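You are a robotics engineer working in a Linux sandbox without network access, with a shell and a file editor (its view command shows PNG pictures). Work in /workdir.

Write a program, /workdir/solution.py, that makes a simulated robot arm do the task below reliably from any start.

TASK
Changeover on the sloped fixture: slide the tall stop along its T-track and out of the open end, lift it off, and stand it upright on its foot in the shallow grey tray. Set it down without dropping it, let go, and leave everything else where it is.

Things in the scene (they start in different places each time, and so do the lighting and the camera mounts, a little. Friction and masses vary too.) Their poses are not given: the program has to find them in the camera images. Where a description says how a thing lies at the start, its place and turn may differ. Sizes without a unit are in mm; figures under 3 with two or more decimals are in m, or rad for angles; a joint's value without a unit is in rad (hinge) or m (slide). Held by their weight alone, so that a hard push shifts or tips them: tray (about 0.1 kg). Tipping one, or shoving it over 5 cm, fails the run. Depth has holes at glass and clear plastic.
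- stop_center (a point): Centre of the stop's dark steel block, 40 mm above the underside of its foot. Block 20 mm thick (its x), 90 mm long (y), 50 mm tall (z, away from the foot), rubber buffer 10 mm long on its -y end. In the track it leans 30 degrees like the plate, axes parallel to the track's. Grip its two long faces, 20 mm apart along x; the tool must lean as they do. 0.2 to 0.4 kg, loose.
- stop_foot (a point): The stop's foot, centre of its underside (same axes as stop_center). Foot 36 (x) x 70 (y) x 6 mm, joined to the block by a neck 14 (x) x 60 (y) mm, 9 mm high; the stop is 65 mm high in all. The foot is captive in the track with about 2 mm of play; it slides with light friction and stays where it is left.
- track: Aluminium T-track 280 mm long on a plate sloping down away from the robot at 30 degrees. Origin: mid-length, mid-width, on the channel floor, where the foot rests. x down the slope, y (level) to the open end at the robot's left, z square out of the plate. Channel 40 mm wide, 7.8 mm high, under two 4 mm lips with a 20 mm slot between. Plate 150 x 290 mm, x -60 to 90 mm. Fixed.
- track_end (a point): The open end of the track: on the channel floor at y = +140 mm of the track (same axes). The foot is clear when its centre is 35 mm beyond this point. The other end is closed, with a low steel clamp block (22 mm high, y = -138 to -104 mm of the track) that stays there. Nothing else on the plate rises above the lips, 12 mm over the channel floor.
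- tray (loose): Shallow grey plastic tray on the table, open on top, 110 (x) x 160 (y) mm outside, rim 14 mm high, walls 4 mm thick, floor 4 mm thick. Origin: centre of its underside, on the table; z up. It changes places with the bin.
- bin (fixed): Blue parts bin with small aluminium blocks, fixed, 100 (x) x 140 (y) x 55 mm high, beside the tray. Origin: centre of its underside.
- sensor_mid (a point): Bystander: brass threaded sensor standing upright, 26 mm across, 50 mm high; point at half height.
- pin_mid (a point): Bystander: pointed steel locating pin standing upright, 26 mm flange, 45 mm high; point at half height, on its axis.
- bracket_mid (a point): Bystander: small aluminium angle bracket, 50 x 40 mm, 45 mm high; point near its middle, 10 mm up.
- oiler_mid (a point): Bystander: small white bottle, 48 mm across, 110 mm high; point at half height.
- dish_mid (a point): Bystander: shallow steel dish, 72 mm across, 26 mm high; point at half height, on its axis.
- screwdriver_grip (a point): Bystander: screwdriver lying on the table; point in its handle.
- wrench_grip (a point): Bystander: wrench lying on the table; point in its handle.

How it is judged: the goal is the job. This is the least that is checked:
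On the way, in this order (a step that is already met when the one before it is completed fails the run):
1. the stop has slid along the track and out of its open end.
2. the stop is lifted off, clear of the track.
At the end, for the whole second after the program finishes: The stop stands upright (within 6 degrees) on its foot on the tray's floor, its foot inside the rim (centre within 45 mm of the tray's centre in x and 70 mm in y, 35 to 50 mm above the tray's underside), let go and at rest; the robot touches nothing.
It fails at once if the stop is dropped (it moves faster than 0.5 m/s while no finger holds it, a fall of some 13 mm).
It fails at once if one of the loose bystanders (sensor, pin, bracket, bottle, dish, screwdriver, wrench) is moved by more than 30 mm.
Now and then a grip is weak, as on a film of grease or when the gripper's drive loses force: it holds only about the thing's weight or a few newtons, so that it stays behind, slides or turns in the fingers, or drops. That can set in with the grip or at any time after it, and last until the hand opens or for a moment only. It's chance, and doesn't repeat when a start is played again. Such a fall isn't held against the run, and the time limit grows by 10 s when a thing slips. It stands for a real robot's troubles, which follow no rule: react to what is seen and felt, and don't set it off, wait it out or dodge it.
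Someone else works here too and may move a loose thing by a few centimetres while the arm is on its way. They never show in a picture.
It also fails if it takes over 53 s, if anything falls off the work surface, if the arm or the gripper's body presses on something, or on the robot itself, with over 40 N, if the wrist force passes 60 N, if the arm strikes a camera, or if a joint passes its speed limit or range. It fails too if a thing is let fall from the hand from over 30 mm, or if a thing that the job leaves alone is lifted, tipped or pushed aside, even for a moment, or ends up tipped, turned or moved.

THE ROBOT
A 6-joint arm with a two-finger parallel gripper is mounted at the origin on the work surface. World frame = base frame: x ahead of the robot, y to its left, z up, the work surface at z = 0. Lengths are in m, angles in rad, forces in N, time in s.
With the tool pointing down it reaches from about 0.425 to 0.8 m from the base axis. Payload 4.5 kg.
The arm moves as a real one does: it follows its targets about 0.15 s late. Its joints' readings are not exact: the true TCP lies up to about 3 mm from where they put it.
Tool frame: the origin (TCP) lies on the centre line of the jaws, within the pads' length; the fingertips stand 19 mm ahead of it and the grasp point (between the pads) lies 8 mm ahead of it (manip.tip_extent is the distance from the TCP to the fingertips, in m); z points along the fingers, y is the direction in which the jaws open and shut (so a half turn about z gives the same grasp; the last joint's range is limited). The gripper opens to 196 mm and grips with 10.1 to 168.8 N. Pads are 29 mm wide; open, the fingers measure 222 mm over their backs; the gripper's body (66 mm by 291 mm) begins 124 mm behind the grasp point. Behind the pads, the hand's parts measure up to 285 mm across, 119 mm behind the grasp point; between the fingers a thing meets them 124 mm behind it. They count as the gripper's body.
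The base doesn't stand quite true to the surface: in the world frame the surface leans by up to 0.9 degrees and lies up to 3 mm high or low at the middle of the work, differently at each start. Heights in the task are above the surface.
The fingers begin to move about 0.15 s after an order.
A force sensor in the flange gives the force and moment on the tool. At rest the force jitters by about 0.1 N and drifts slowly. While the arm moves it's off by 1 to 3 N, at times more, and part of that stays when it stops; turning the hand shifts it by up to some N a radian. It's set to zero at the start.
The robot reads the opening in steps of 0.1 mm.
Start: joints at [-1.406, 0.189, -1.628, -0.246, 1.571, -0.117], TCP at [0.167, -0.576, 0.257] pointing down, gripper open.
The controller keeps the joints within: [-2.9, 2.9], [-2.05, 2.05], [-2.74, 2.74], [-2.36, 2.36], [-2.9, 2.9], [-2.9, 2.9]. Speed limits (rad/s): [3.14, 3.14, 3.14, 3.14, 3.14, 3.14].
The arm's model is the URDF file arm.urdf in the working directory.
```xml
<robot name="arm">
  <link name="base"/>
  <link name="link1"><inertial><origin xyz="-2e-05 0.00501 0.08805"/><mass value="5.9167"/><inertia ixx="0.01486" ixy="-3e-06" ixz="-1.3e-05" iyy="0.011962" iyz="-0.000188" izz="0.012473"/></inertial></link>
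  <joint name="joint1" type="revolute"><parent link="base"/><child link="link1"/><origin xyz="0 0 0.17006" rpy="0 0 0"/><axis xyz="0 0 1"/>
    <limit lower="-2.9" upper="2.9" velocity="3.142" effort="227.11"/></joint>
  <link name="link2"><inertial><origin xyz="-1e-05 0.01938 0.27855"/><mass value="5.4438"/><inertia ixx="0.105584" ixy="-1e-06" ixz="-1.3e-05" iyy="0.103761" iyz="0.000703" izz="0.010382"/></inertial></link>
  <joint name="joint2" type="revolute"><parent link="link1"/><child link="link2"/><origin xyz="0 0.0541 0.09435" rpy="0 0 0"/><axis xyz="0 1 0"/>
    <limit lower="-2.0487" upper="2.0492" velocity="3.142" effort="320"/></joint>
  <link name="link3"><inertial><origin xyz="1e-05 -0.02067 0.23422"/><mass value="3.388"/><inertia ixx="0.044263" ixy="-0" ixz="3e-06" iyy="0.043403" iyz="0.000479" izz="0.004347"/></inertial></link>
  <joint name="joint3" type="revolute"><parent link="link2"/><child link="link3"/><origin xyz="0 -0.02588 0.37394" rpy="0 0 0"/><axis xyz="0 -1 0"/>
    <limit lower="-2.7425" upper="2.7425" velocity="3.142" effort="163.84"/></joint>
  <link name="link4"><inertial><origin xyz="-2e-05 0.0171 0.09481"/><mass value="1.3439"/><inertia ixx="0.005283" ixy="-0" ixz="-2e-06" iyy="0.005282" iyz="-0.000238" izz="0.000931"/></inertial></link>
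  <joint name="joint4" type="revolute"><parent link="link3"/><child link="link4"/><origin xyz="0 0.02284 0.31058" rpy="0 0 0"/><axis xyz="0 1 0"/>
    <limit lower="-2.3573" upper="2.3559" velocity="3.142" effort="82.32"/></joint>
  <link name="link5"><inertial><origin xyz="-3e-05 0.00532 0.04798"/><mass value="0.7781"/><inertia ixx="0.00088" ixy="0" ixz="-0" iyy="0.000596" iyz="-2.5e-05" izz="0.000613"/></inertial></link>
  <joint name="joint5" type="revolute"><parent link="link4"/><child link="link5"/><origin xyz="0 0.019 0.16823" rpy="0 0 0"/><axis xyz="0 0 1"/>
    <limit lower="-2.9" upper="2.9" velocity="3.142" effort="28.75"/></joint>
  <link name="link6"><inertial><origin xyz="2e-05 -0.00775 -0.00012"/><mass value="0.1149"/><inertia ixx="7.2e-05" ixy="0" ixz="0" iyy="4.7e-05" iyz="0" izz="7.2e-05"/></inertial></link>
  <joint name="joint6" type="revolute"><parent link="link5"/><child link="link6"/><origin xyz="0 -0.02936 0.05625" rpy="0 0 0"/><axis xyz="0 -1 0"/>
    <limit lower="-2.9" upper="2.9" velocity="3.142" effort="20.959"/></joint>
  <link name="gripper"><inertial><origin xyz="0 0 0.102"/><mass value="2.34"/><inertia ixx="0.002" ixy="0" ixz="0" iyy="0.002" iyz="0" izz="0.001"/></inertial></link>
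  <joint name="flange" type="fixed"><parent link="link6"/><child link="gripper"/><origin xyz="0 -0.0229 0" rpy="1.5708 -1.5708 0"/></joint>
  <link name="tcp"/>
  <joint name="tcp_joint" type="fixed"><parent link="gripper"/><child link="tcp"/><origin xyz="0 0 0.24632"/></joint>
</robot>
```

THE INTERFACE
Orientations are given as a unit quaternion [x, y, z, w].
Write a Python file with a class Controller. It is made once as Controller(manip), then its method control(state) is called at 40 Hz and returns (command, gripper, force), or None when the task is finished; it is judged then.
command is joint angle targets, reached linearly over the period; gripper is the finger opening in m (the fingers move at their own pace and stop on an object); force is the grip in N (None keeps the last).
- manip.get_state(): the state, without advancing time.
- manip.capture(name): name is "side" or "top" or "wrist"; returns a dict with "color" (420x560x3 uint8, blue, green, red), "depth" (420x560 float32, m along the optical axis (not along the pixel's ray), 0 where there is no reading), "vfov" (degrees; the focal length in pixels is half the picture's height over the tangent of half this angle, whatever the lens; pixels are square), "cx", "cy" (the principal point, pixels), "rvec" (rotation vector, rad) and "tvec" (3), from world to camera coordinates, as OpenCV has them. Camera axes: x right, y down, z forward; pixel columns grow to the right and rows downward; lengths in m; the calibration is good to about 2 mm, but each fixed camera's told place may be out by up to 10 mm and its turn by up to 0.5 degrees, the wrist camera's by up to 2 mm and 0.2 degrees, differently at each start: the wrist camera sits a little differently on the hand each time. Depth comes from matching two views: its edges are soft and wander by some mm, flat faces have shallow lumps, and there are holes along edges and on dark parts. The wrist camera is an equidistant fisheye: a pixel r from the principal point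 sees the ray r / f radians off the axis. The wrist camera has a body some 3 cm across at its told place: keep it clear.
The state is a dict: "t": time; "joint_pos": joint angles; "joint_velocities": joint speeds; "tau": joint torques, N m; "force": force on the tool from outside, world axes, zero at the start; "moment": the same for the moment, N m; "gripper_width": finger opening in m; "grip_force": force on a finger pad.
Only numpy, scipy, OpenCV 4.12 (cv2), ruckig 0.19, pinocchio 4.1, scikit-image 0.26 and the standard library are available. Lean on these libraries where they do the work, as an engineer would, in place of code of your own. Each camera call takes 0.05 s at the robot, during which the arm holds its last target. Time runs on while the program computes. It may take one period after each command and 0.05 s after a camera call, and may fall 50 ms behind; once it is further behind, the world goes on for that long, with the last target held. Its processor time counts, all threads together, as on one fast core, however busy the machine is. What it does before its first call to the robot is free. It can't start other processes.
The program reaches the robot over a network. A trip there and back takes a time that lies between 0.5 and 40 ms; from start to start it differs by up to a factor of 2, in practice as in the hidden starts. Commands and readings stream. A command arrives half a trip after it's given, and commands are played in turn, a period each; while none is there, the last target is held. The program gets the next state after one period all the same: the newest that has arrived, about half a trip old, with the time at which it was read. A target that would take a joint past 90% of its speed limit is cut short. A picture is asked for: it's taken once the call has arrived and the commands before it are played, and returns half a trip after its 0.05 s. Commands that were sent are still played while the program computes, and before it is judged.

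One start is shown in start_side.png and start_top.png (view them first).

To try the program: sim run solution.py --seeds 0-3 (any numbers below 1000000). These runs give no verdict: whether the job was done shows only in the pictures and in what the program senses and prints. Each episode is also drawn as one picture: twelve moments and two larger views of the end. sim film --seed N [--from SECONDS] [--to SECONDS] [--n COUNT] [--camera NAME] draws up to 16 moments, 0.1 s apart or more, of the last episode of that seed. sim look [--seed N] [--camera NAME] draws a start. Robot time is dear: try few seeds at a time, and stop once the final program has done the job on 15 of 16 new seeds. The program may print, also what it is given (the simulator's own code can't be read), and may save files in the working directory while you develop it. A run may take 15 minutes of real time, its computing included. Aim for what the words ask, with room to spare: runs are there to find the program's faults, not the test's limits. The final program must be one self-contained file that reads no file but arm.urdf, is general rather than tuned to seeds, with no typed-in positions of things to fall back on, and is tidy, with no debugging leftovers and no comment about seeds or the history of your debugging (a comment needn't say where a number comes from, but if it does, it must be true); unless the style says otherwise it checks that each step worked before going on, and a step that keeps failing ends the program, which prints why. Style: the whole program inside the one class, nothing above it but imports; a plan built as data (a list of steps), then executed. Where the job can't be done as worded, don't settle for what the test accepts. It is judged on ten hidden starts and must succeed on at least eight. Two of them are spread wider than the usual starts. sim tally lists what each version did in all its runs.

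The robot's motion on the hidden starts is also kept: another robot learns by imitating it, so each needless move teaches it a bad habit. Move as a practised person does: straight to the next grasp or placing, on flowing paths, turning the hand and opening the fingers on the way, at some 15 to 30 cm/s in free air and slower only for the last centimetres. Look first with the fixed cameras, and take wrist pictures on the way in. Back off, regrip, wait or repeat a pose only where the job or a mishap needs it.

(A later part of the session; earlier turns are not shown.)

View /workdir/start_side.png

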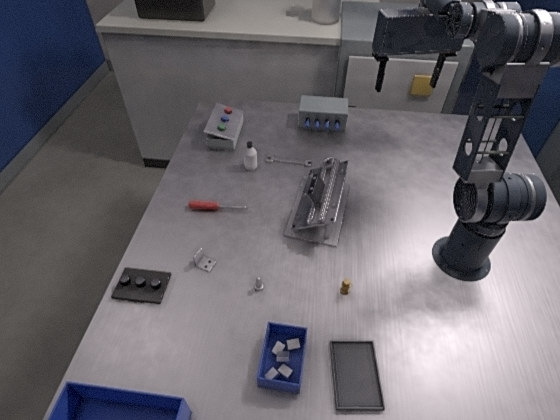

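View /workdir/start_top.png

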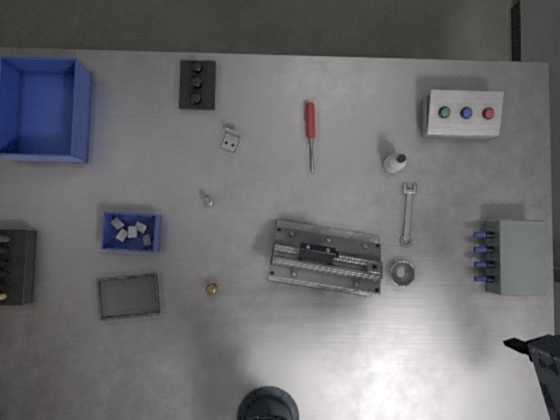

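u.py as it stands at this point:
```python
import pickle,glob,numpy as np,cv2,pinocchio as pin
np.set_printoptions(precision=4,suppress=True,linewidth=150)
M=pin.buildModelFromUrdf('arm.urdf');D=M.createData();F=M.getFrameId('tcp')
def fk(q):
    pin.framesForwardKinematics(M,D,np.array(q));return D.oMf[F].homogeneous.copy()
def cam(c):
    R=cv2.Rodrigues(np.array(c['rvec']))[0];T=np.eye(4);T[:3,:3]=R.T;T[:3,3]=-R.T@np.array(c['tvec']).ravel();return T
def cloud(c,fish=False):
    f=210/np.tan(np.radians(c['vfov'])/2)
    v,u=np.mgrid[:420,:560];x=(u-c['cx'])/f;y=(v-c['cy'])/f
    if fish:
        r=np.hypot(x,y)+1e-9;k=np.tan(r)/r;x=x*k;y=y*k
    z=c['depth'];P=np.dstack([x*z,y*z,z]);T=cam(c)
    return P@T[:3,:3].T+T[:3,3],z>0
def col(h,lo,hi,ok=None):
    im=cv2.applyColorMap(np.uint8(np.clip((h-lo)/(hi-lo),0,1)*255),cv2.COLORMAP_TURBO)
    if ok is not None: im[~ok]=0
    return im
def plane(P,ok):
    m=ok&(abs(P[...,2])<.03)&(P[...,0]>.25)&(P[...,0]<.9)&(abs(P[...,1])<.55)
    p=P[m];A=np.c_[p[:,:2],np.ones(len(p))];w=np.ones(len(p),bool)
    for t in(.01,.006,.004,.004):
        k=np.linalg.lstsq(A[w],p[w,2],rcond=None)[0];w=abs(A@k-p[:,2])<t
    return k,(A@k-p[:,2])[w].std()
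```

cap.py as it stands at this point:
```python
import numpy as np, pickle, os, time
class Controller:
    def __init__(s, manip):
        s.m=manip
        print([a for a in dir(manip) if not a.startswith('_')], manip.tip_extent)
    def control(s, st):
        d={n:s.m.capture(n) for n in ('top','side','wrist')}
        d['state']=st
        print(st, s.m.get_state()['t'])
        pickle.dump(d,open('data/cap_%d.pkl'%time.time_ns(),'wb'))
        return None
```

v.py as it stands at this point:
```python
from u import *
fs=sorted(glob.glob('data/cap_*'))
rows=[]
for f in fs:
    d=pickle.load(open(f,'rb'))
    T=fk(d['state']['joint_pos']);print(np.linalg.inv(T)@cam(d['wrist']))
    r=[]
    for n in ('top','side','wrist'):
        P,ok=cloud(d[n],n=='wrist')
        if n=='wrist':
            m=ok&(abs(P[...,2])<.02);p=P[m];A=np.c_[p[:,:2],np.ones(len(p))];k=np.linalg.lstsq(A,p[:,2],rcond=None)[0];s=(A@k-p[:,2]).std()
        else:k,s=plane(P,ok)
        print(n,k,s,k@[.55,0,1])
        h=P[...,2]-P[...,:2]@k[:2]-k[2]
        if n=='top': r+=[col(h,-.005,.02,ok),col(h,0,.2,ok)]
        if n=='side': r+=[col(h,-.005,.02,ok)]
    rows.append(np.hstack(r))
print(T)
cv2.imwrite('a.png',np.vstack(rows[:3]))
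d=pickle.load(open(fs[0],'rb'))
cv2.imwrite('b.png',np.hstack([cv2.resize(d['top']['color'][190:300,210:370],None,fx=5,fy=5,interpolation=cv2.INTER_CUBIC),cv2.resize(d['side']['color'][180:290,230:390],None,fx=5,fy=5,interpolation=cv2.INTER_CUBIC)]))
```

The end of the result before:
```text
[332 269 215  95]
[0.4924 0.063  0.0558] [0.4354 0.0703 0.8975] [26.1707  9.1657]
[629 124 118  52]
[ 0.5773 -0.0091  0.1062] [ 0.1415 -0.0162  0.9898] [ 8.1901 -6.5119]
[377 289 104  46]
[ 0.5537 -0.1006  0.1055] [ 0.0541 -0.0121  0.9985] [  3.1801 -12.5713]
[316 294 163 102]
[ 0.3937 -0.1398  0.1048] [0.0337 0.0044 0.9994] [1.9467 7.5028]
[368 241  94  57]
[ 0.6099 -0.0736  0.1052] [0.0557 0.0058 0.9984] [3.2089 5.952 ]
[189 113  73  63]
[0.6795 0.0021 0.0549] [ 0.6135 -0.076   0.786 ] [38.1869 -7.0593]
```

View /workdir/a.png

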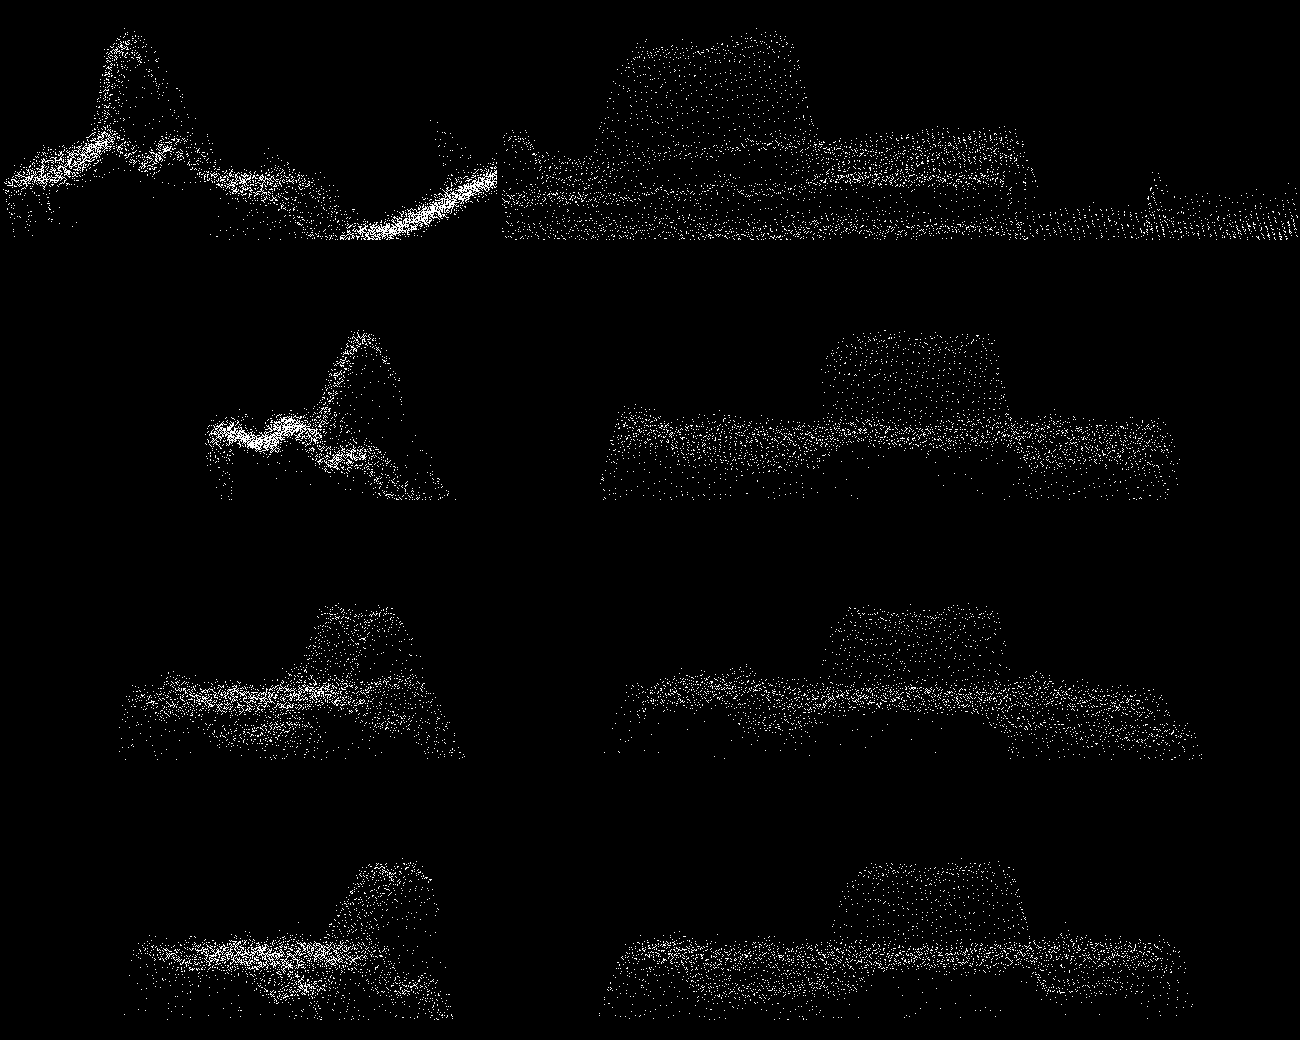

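```bash
cd /workdir; cat > cap2.py <<'E'
import numpy as np, pickle, time, cv2, pinocchio as pin
from scipy.spatial.transform import Rotation as Ro
from scipy import ndimage as ni
def cam(c):
    R=cv2.Rodrigues(np.array(c['rvec']))[0];T=np.eye(4);T[:3,:3]=R.T;T[:3,3]=-R.T@np.array(c['tvec']).ravel();return T
def cloud(c):
    f=210/np.tan(np.radians(c['vfov'])/2)
    v,u=np.mgrid[:420,:560];x=(u-c['cx'])/f;y=(v-c['cy'])/f
    z=c['depth'];P=np.dstack([x*z,y*z,z]);T=cam(c)
    return P@T[:3,:3].T+T[:3,3],z>0
class Controller:
    def __init__(s, manip):
        s.m=manip;s.M=pin.buildModelFromUrdf('arm.urdf');s.D=s.M.createData();s.F=s.M.getFrameId('tcp');s.g=s.run();s.log=[]
    def fk(s,q):
        pin.framesForwardKinematics(s.M,s.D,q);return s.D.oMf[s.F].copy()
    def ik(s,T,q):
        for i in range(6):
            e=pin.log6(s.fk(q).actInv(T)).vector;q=q+np.linalg.solve(pin.computeFrameJacobian(s.M,s.D,q,s.F),e)
        return q
    def control(s,st):
        s.st=st;return next(s.g,None)
    def mv(s,B,T,shots=()):
        A=s.fk(s.q);n=int(T*40)
        for i in range(1,n+1):
            u=i/n;u=u**3*(10-15*u+6*u*u)
            s.q=s.ik(pin.SE3(A.rotation@pin.exp3(u*pin.log3(A.rotation.T@B.rotation)),A.translation+u*(B.translation-A.translation)),s.q)
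            yield s.q,.07,None
            if i in shots: s.shot()
    def shot(s):
        s.log.append((s.st,s.m.capture('wrist'),s.m.get_state()))
    def run(s):
        s.q=np.array(s.st['joint_pos']);top=s.m.capture('top');side=s.m.capture('side')
        P,ok=cloud(top);p=P[ok&(P[...,2]>.035)&(P[...,2]<.2)&(P[...,0]>.25)&(P[...,0]<.95)&(abs(P[...,1])<.45)]
        g=np.zeros((250,300),'u1');g[(p[:,0]/.004).astype(int),((p[:,1]+.6)/.004).astype(int)]=1
        g=cv2.morphologyEx(g,cv2.MORPH_CLOSE,np.ones((3,3)));g=cv2.morphologyEx(g,cv2.MORPH_OPEN,cv2.getStructuringElement(cv2.MORPH_ELLIPSE,(17,17)))
        lab,n=ni.label(g);b=np.argwhere(lab==np.bincount(lab.ravel())[1:].argmax()+1)*.004+[.002,-.598]
        c=b.mean(0);y=np.linalg.svd(b-c,full_matrices=False)[2][0];y*=np.sign(y[1]);yaw=np.arctan2(-y[0],y[1])
        R=Ro.from_euler('ZY',[yaw,np.pi/6]).as_matrix()
        t=p[(np.linalg.norm(p[:,:2]-c,axis=1)<.13)&(p[:,2]>.135)].mean(0)
        print(c,yaw,t)
        Rt=np.c_[-R[:,1],-R[:,0],-R[:,2]]
        yield from s.mv(pin.SE3(Rt,t+R[:,2]*.13),4,(110,120,130,140))
        for i in range(15): yield s.q,.07,None
        s.shot()
        yield from s.mv(pin.SE3(Rt,t+R[:,2]*.05),1,(20,))
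        for i in range(15): yield s.q,.07,None
        s.shot();print(s.q)
        pickle.dump(dict(top=top,side=side,log=s.log,R=R,t=t,c=c),open('data/w_%d.pkl'%time.time_ns(),'wb'))
E
sim run cap2.py --seeds 0-3; cat > v3.py <<'E'
from u import *
fs=sorted(glob.glob('data/w_*'))
rows=[]
for f in fs:
    d=pickle.load(open(f,'rb'))
    for a,c,b in d['log']: print(a['t'],b['t'],a['force'],(np.linalg.inv(fk(b['joint_pos']))@cam(c))[:3,3],(np.linalg.inv(fk(a['joint_pos']))@cam(c))[:3,3])
    rows.append(np.hstack([d['log'][i][1]['color'] for i in (1,4,6)]))
rows[3]=np.hstack([col(d['log'][i][1]['depth'],.2,.5,d['log'][i][1]['depth']>0) for i in (1,4,6)])
cv2.imwrite('a.png',np.vstack(rows))
E
python3 v3.py
```

View /workdir/a.png

```text
seed 0: ran (7.53 s)
  peaks (forces smoothed over 0.04 s; joint_speed as a share of its limit): {'wrist_N': 2.64, 'joint_speed': 0.26}
  printed:
    [ 0.43503289 -0.1475607 ] -0.23117402289128494 [ 0.46356001 -0.11214142  0.14706878]
    [-0.34349108  0.40078558 -1.32537839  0.36550211  1.51472606  1.47342124]
seed 1: stopped at 4.94 s: the arm or the gripper's body pressed on something with over 40 N (4.94 s)
  peaks (forces smoothed over 0.04 s; joint_speed as a share of its limit): {'wrist_N': 96.13, 'joint_speed': 0.9}
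  printed:
    [ 0.58674233 -0.09185679] 0.13621176775819235 [ 0.61269656 -0.10125643  0.13873956]
seed 2: stopped at 4.19 s: the arm or the gripper's body pressed on something with over 40 N (4.19 s)
  peaks (forces smoothed over 0.04 s; joint_speed as a share of its limit): {'wrist_N': 79.03, 'joint_speed': 0.77}
  printed:
    [ 0.62052537 -0.01957701] -0.1482384830616956 [ 0.64028032 -0.0097815   0.14445066]
seed 3: ran (7.53 s)
  peaks (forces smoothed over 0.04 s; joint_speed as a share of its limit): {'wrist_N': 3.03, 'joint_speed': 0.27}
  printed:
    [ 0.45360666 -0.02645347] -0.009197400665207538 [ 0.47375247 -0.03643849  0.14597151]
    [-0.16677173  0.39503501 -1.33910767  0.35487479  1.49225357  1.43404756]
seed 0 drawn, picture: /workdir/pics/film_10_0.png
seed 1 drawn, picture: /workdir/pics/film_10_1.png
seed 2 drawn, picture: /workdir/pics/film_10_2.png
seed 3 drawn, picture: /workdir/pics/film_10_3.png
4 run
2.8583 2.9083 [ 1.6489 -0.7996 -1.2008] [ 0.0794 -0.0048 -0.224 ] [ 0.0708 -0.0116 -0.2259]
3.1583 3.2167 [ 1.8504 -1.1701 -2.1189] [ 0.0775 -0.0068 -0.2244] [ 0.0697 -0.0124 -0.2262]
3.4667 3.5167 [ 1.5705 -0.5845 -1.5557] [ 0.0757 -0.0083 -0.2248] [ 0.0708 -0.0116 -0.2259]
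3.7667 3.825 [ 2.3938 -1.8821 -1.4946] [ 0.0742 -0.0093 -0.2253] [ 0.0709 -0.0115 -0.2259]
4.7 4.75 [ 1.9648 -1.5035 -2.3165] [ 0.0709 -0.0116 -0.2259] [ 0.0709 -0.0116 -0.2259]
5.25 5.3083 [ 2.5409 -2.8707 -0.9334] [ 0.0709 -0.0115 -0.2335] [ 0.0709 -0.0115 -0.2259]
6.1833 6.2333 [ 2.7275 -1.0665 -1.9059] [ 0.0708 -0.0116 -0.2259] [ 0.0708 -0.0115 -0.2259]
2.8583 2.9083 [ 0.2431 -0.9879 -1.1502] [ 0.0803 -0.0028 -0.2232] [ 0.0708 -0.0115 -0.2259]
3.1583 3.2167 [-0.7146 -0.7354 -1.9331] [ 0.0781 -0.0052 -0.2237] [ 0.0696 -0.0127 -0.2263]
3.4667 3.5167 [ 0.0708 -0.5044 -1.5111] [ 0.0761 -0.0071 -0.2243] [ 0.0708 -0.0116 -0.2259]
3.7667 3.825 [ 0.5176 -0.4336 -1.2371] [ 0.0739 -0.009  -0.2249] [ 0.0703 -0.012  -0.2261]
4.7 4.75 [-0.9942 -0.9511 -0.6648] [ 0.0709 -0.0116 -0.2259] [ 0.0708 -0.0116 -0.2259]
5.25 5.3083 [ 0.461  -1.2174 -0.2919] [ 0.0709 -0.0115 -0.2324] [ 0.0708 -0.0116 -0.2249]
6.1833 6.2333 [ 0.2955 -0.0329 -1.0805] [ 0.0708 -0.0116 -0.2259] [ 0.0709 -0.0116 -0.2259]
Traceback (most recent call last):
  File "/workdir/v3.py", line 8, in <module>
    rows[3]=np.hstack([col(d['log'][i][1]['depth'],.2,.5,d['log'][i][1]['depth']>0) for i in (1,4,6)])
    ~~~~^^^
IndexError: list assignment index out of range
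```

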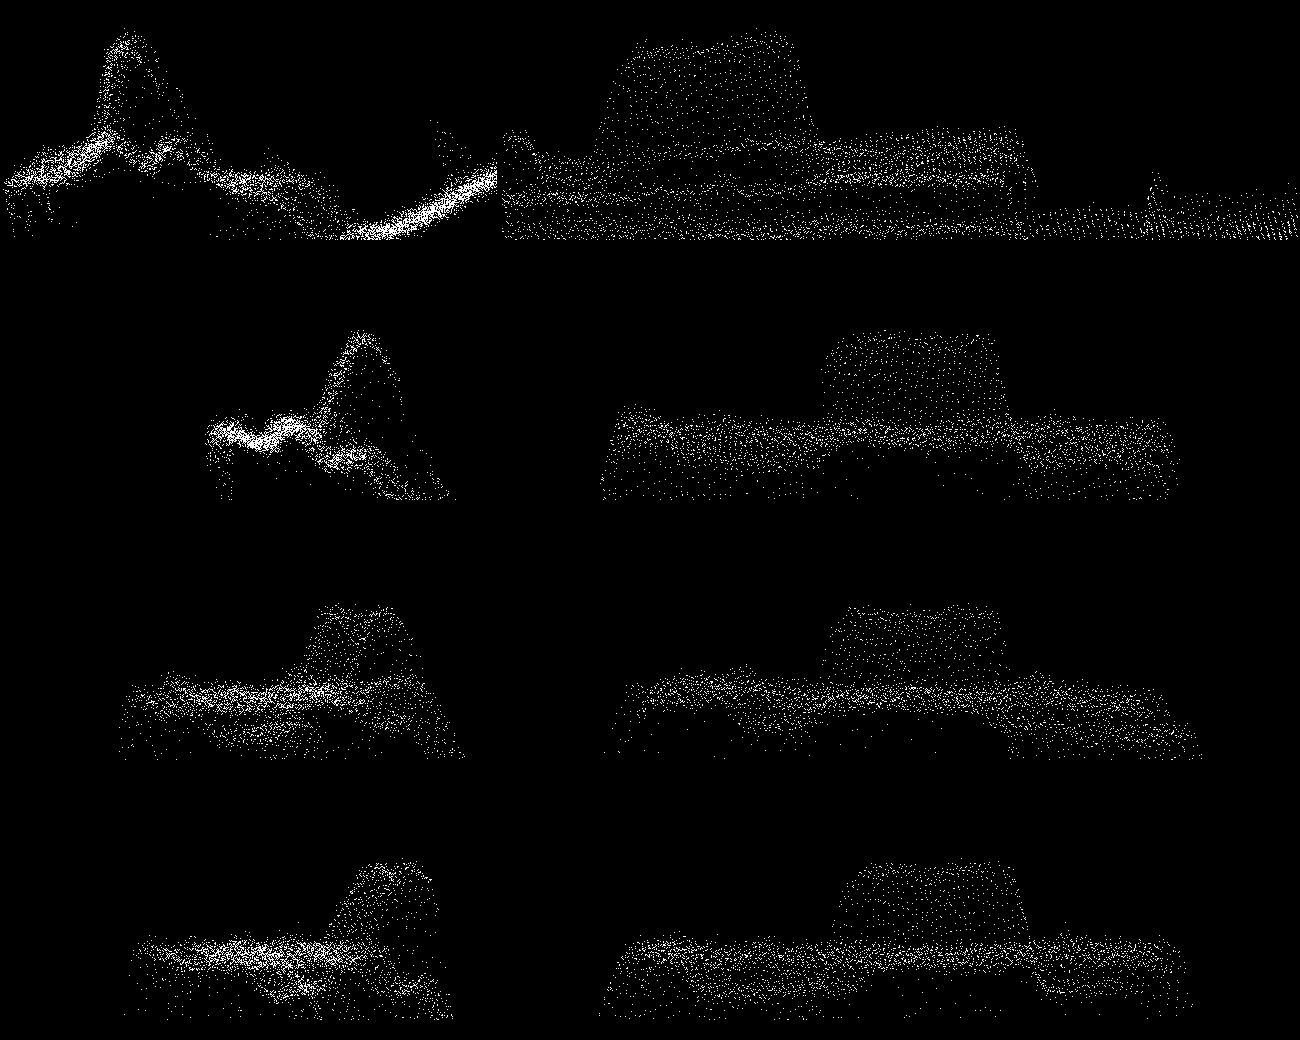

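```bash
cd /workdir; sed -i 's/^rows\[3\]=np.hstack(\(.*\))$/rows.append(np.hstack(\1))/; /print/d' v3.py; python3 v3.py; python3 - <<'E'
import numpy as np
for x,z,t in [(.705,.257,30),(.635,.135,30),(.68,.135,30),(.68,.215,20),(.66,.25,15)]:
    t=np.radians(t);a=np.array([x,z])+.2986*np.array([np.sin(t),np.cos(t)])-.2245*np.array([np.cos(t),-np.sin(t)])-[0,.2644];print(x,z,np.linalg.norm(a),'max',.37394+.31058)
E
```

View /workdir/a.png

View /workdir/pics/film_10_2.png

```text
0.705 0.257 0.7533461686453433 max 0.68452
0.635 0.135 0.6373782259965233 max 0.68452
0.68 0.135 0.6792385145815941 max 0.68452
0.68 0.215 0.6489067021982364 max 0.68452
0.66 0.25 0.6173824434456409 max 0.68452
```

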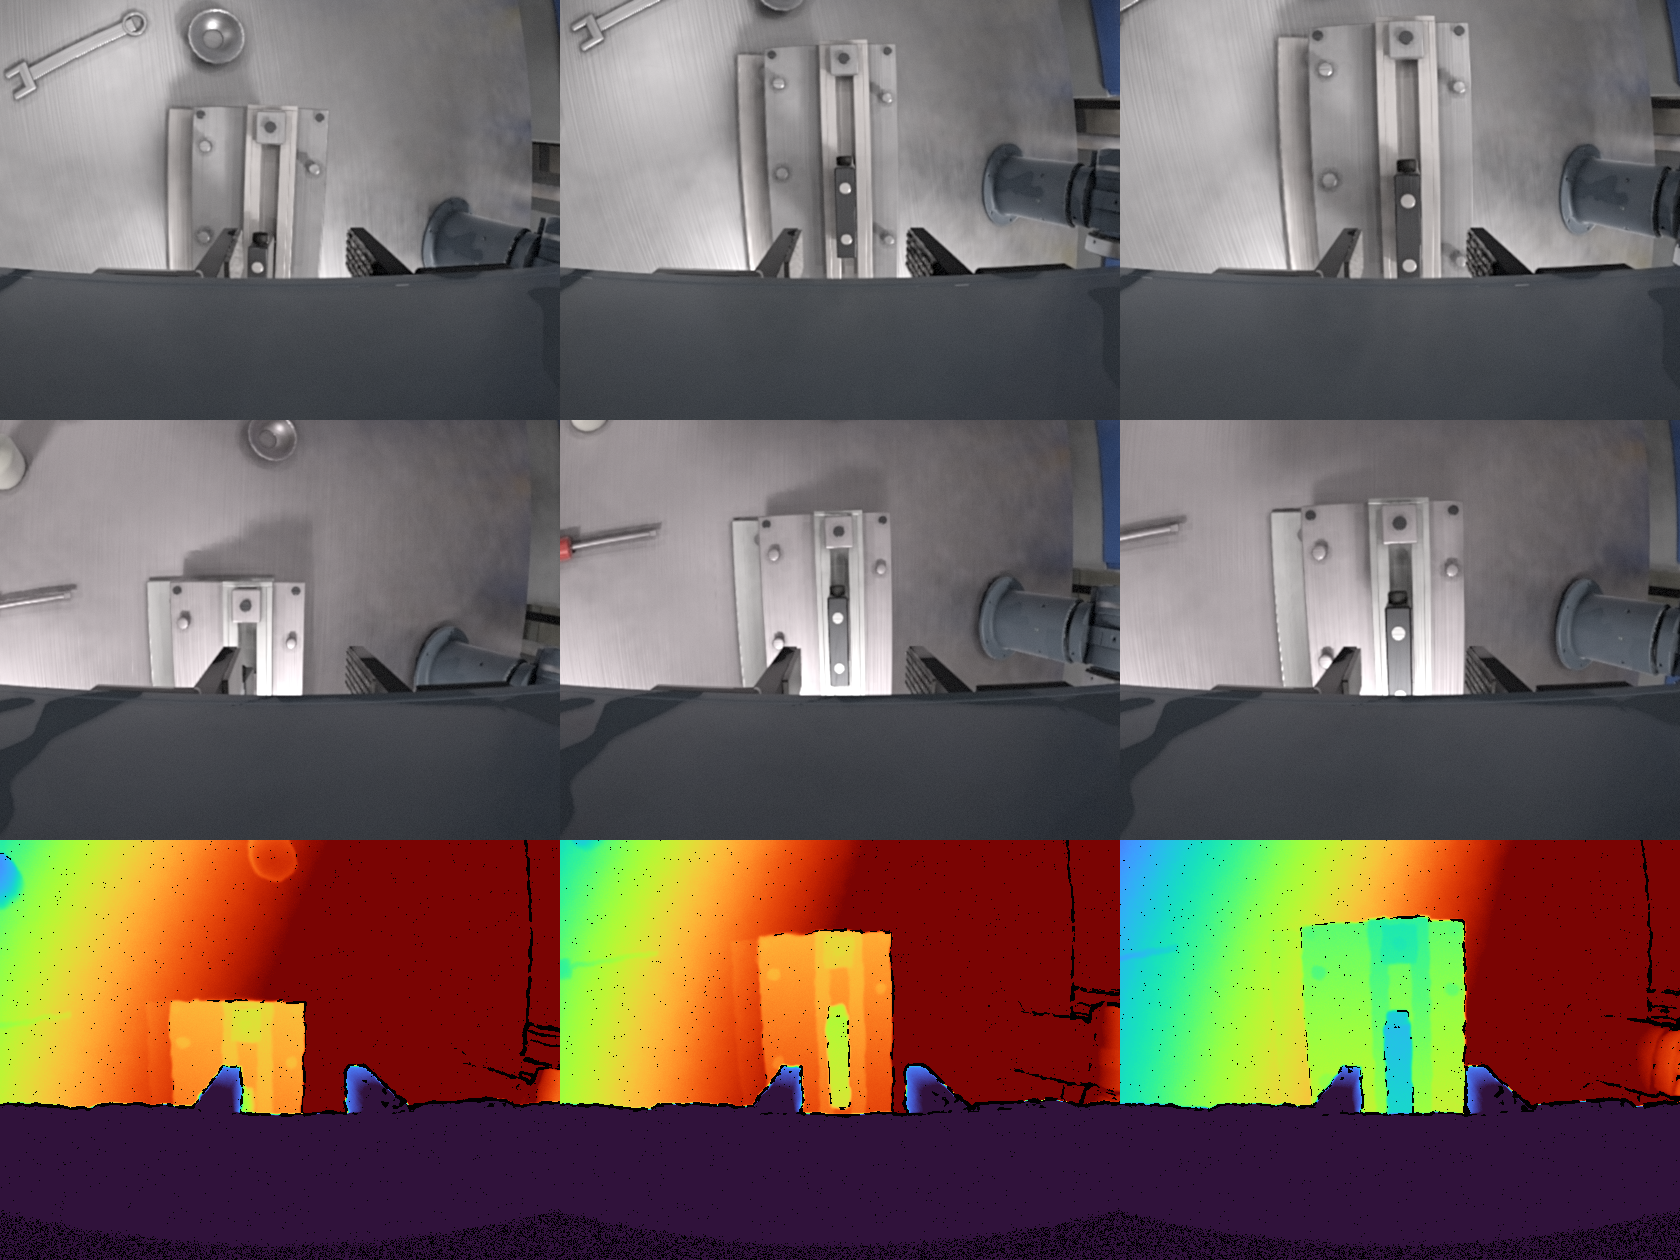

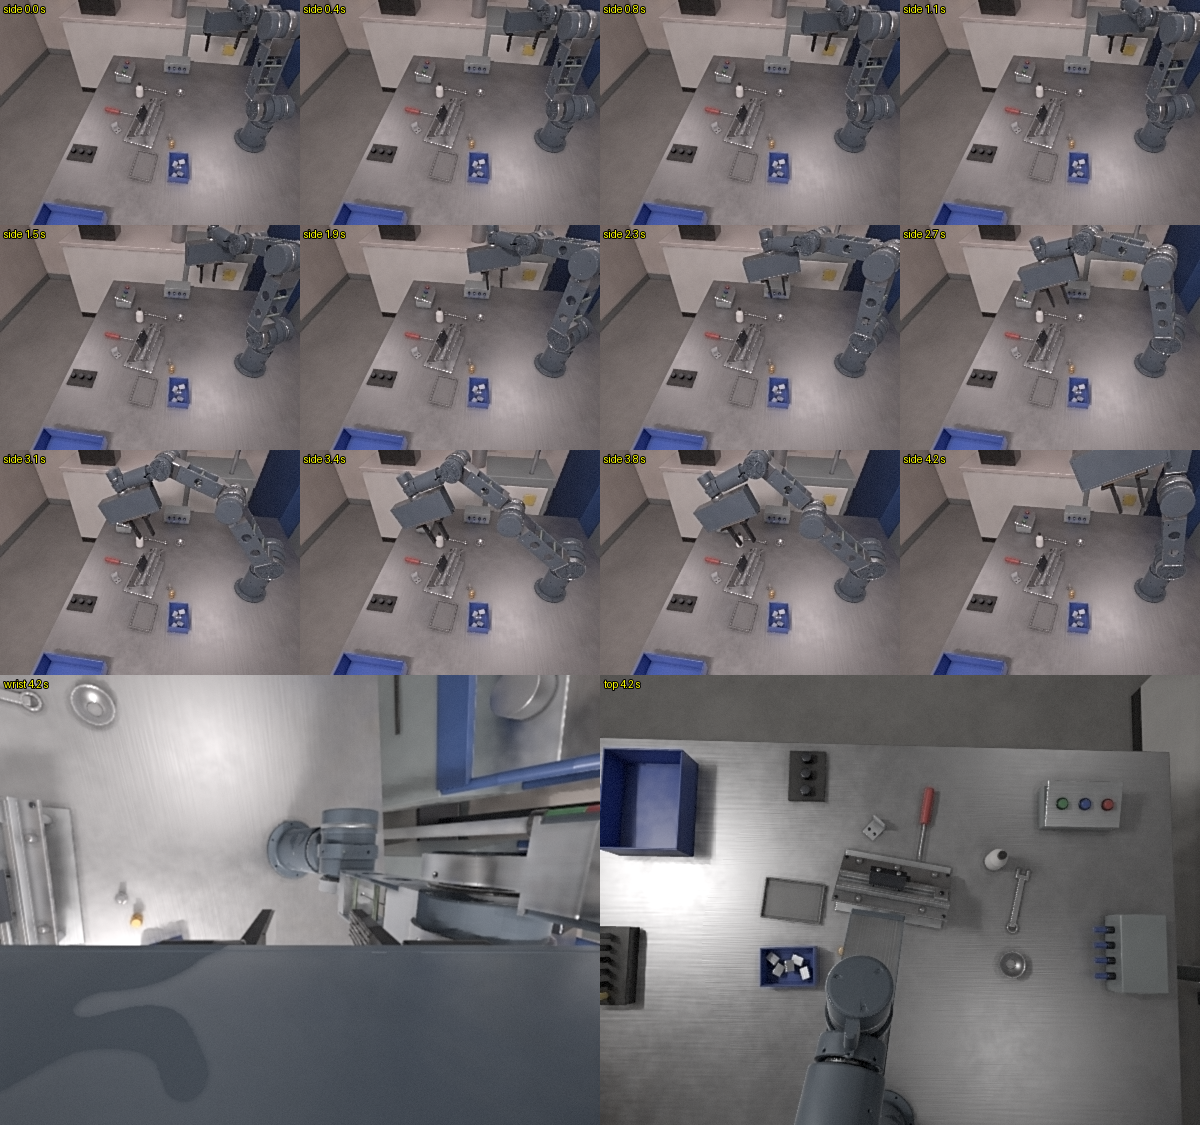

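```bash
cd /workdir; cat > v4.py <<'E'
from u import *
fs=sorted(glob.glob('data/w_*'))
out=[]
for f in fs:
  d=pickle.load(open(f,'rb'))
  for i in (4,6):
    P,ok=cloud(d['log'][i][1],True);ok&=d['log'][i][1]['depth']>.255
    o=np.r_[d['c'],.08]
    L=(P[ok]-o)@d['R']
    L=L[(abs(L[:,0])<.13)&(abs(L[:,1])<.2)&(L[:,2]>-.03)]
    im=np.zeros((330,1700,3),'u1')
    for a in L:
        if abs(a[1])<.13: im[np.clip(int(270-a[2]*3500),0,329),int(460+a[0]*3500)]=255
        if abs(a[0]+.015)<.035 and a[1]<.05: im[np.clip(int(270-a[2]*3500),0,329),int(1520+a[1]*3500)]=255
    for k in range(0,1700,35): im[0:6,k]=(0,255,0)
    for k in range(270%35,330,35): im[k,:6]=(0,255,0)
    out.append(im)
cv2.imwrite('a.png',np.vstack(out[:4]))
cv2.imwrite('b.png',cv2.resize(d['log'][6][1]['color'][50:290,130:400],None,fx=4,fy=4,interpolation=cv2.INTER_CUBIC))
E
python3 v4.py
```

View /workdir/a.png

View /workdir/b.png

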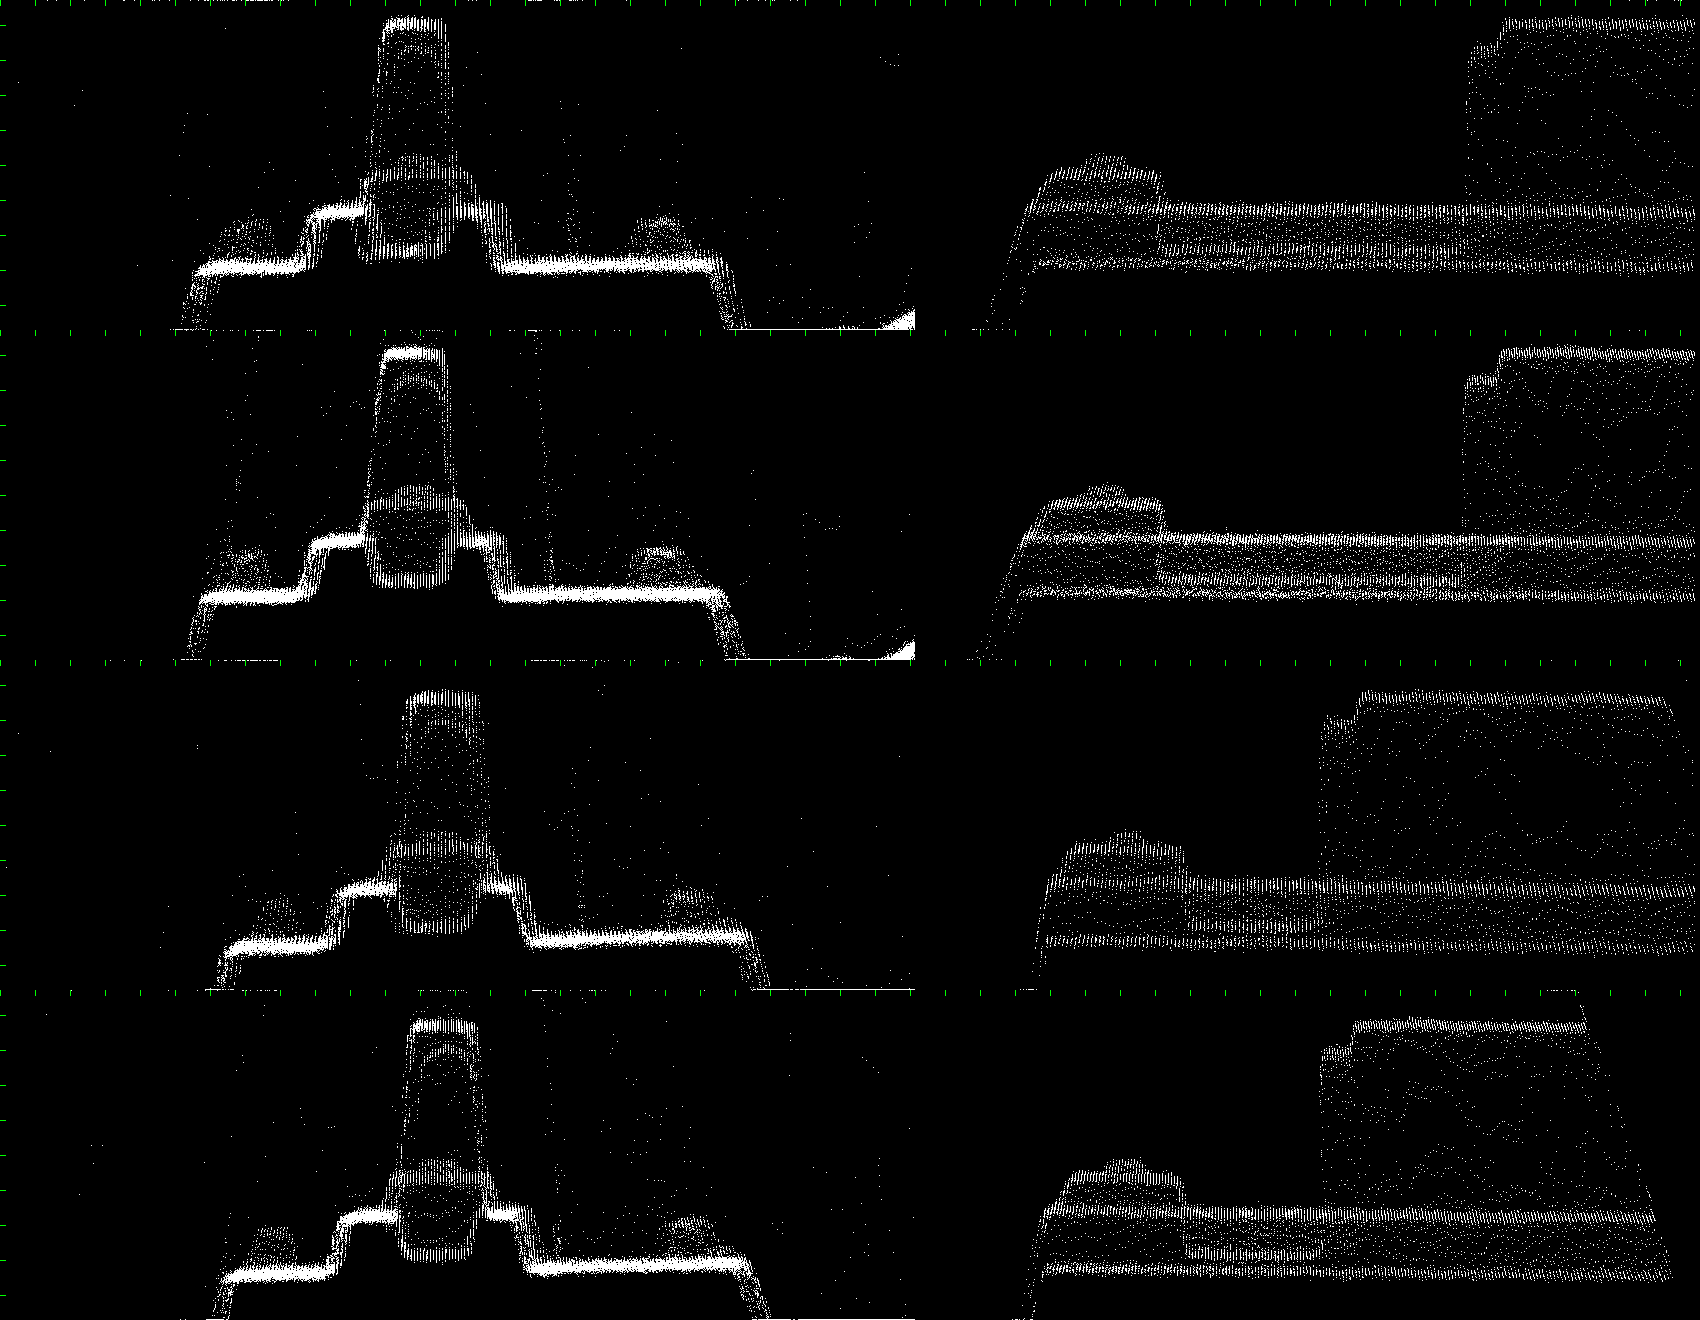

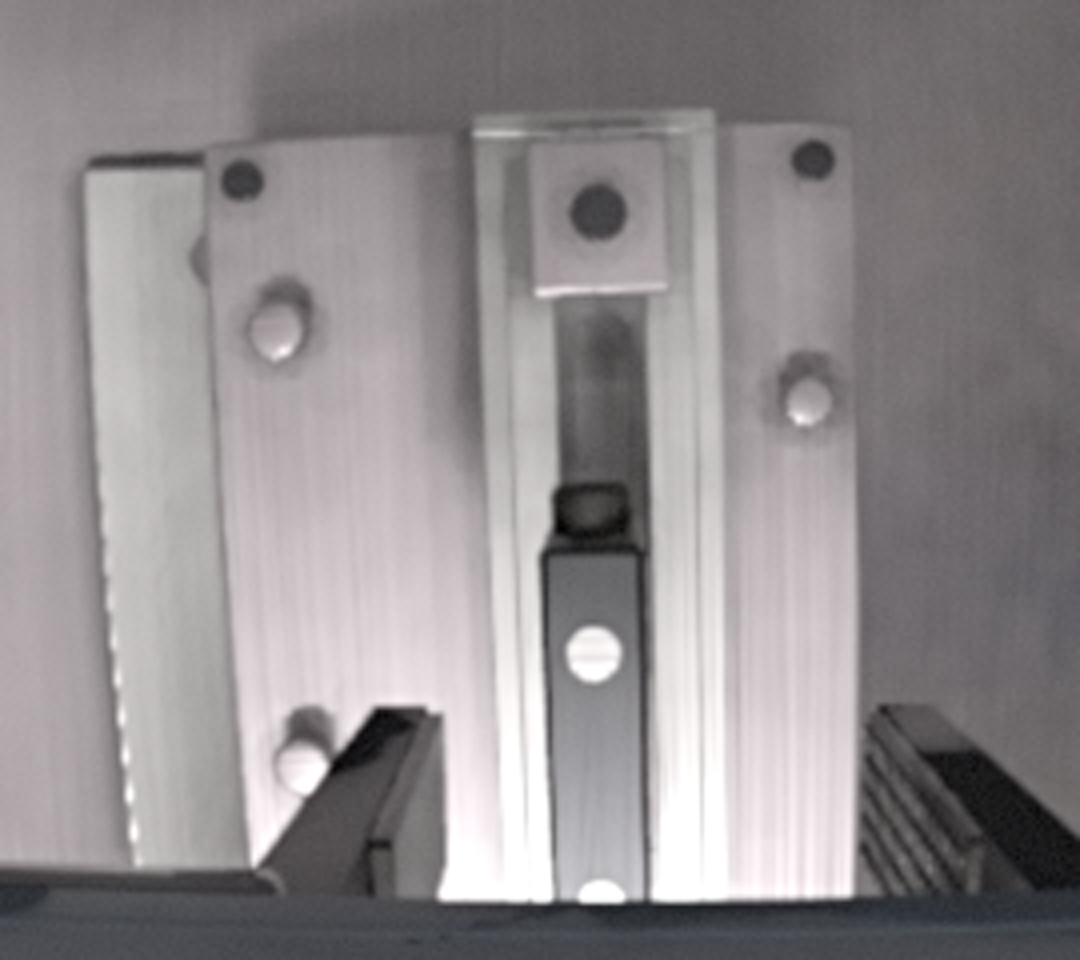

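```bash
cd /workdir; sed -i '/print/d' cap.py; sim run cap.py --seeds 6-21 | tail -1; cat > v5.py <<'E'
from u import *
from scipy import ndimage as ni
from scipy.spatial.transform import Rotation as Ro
def reach(p,Rt):
    w=p-Rt[:,2]*0.2986  # on joint 5's axis
    r=np.hypot(*w[:2]);a=np.arctan2(w[1],w[0])-np.arcsin(.07/r)
    n=np.array([-np.sin(a),np.cos(a),0]);z4=np.cross(Rt[:,2],n);z4/=np.linalg.norm(z4)
    if z4@[np.cos(a),np.sin(a),0]<0:z4=-z4
    j=w-z4*.2245-n*.07;return np.linalg.norm(j-[0,0,.2644])
ims=[]
for f in sorted(glob.glob('data/cap_*')):
    d=pickle.load(open(f,'rb'));ims.append(cv2.resize(d['top']['color'],(336,252)))
    P,ok=cloud(d['top']);k,_=plane(P,ok);P[...,2]-=P[...,:2]@k[:2]+k[2]
    p=P[ok&(P[...,2]>.035)&(P[...,2]<.2)&(P[...,0]>.25)&(P[...,0]<.95)&(abs(P[...,1])<.45)]
    g=np.zeros((250,300),'u1');g[(p[:,0]/.004).astype(int),((p[:,1]+.6)/.004).astype(int)]=1
    g=cv2.morphologyEx(g,cv2.MORPH_CLOSE,np.ones((3,3)));g=cv2.morphologyEx(g,cv2.MORPH_OPEN,cv2.getStructuringElement(cv2.MORPH_ELLIPSE,(17,17)))
    lab,n=ni.label(g);b=np.argwhere(lab==np.bincount(lab.ravel())[1:].argmax()+1)*.004+[.002,-.598]
    c=b.mean(0);y=np.linalg.svd(b-c,full_matrices=False)[2][0];y*=np.sign(y[1]);yaw=np.arctan2(-y[0],y[1])
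    R=Ro.from_euler('ZY',[yaw,np.pi/6]).as_matrix();o=np.r_[c,.083]-R[:,0]*.012
    t=p[(np.linalg.norm(p[:,:2]-c,axis=1)<.13)&(p[:,2]>.13)]
    ys=((t-o)@R)[:,1].mean();Rt=np.c_[-R[:,1],-R[:,0],-R[:,2]]
    print(c,round(yaw,2),round(ys,3),round(t[:,2].max(),3),[np.array([reach(o+R@[0,yy,.048],Rt@Ro.from_euler('y',l).as_matrix()) for yy in (ys,.19)]) for l in (0,.25,-.25)])
ims+=[ims[0]*0]*3
cv2.imwrite('a.png',np.vstack([np.hstack(ims[i:i+5]) for i in range(0,25,5)]))
E
python3 v5.py
```

View /workdir/a.png

```text
16 run
[ 0.453  -0.0264] 0.0 -0.01 0.153 [array([0.4798, 0.4979]), array([0.4707, 0.5196]), array([0.4893, 0.4764])]
[ 0.6201 -0.02  ] -0.14 0.013 0.152 [array([0.6322, 0.6654]), array([0.6391, 0.6935]), array([0.6239, 0.6349])]
[ 0.5875 -0.0926] 0.14 -0.016 0.151 [array([0.6016, 0.5834]), array([0.5721, 0.5818]), array([0.6289, 0.5841])]
[ 0.4342 -0.1478] -0.23 0.041 0.153 [array([0.4823, 0.4968]), array([0.4782, 0.5154]), array([0.4871, 0.4784])]
[ 0.6471 -0.0721] -0.19 -0.02 0.152 [array([0.6591, 0.6905]), array([0.6597, 0.7159]), array([0.6567, 0.6627])]
[ 0.6283 -0.0826] -0.09 -0.02 0.153 [array([0.6442, 0.6589]), array([0.6348, 0.6756]), array([0.6519, 0.6403])]
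[0.5997 0.0122] -0.03 0.006 0.151 [array([0.6128, 0.6402]), array([0.6144, 0.6648]), array([0.61  , 0.6137])]
[0.5361 0.011 ] 0.1 -0.017 0.151 [array([0.5538, 0.5662]), array([0.5417, 0.5831]), array([0.5652, 0.5485])]
[ 0.6274 -0.0576] 0.12 0.032 0.152 [array([0.632 , 0.6299]), array([0.6156, 0.6338]), array([0.6466, 0.6246])]
[ 0.555  -0.1578] -0.06 0.04 0.151 [array([0.5821, 0.5823]), array([0.5672, 0.588 ]), array([0.5958, 0.5758])]
[0.4471 0.0811] -0.12 -0.039 0.153 [array([0.47  , 0.5304]), array([0.4821, 0.5742]), array([0.4589, 0.4848])]
[ 0.5416 -0.1918] -0.18 0.042 0.151 [array([0.5834, 0.5892]), array([0.5734, 0.5993]), array([0.5924, 0.5782])]
[0.6208 0.0062] -0.16 -0.041 0.151 [array([0.6266, 0.6714]), array([0.6311, 0.7034]), array([0.6207, 0.6369])]
[ 0.5282 -0.1017] -0.1 0.046 0.154 [array([0.5537, 0.5669]), array([0.5502, 0.5834]), array([0.5567, 0.5497])]
[ 0.5292 -0.1968] 0.11 0.005 0.153 [array([0.5584, 0.5272]), array([0.5192, 0.5145]), array([0.5952, 0.5395])]
[ 0.5552 -0.0867] -0.18 -0.041 0.153 [array([0.5775, 0.6026]), array([0.5704, 0.6262]), array([0.5836, 0.5775])]
[ 0.5375 -0.0226] -0.06 -0.021 0.15 [array([0.5555, 0.58  ]), array([0.5503, 0.6037]), array([0.56  , 0.5551])]
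[ 0.5345 -0.0299] -0.06 -0.055 0.153 [array([0.5542, 0.5757]), array([0.5431, 0.5983]), array([0.5647, 0.552 ])]
[ 0.4873 -0.0976] -0.21 0.003 0.152 [array([0.5187, 0.543 ]), array([0.5166, 0.5675]), array([0.5209, 0.5178])]
[ 0.5152 -0.0291] -0.15 0.014 0.15 [array([0.5366, 0.569 ]), array([0.5424, 0.5987]), array([0.5306, 0.538 ])]
[ 0.5308 -0.1855] -0.04 -0.056 0.152 [array([0.5805, 0.5559]), array([0.5462, 0.5561]), array([0.6125, 0.5553])]
[ 0.6679 -0.0108] -0.13 0.041 0.153 [array([0.68  , 0.7102]), array([0.6908, 0.7377]), array([0.6671, 0.6799])]
```

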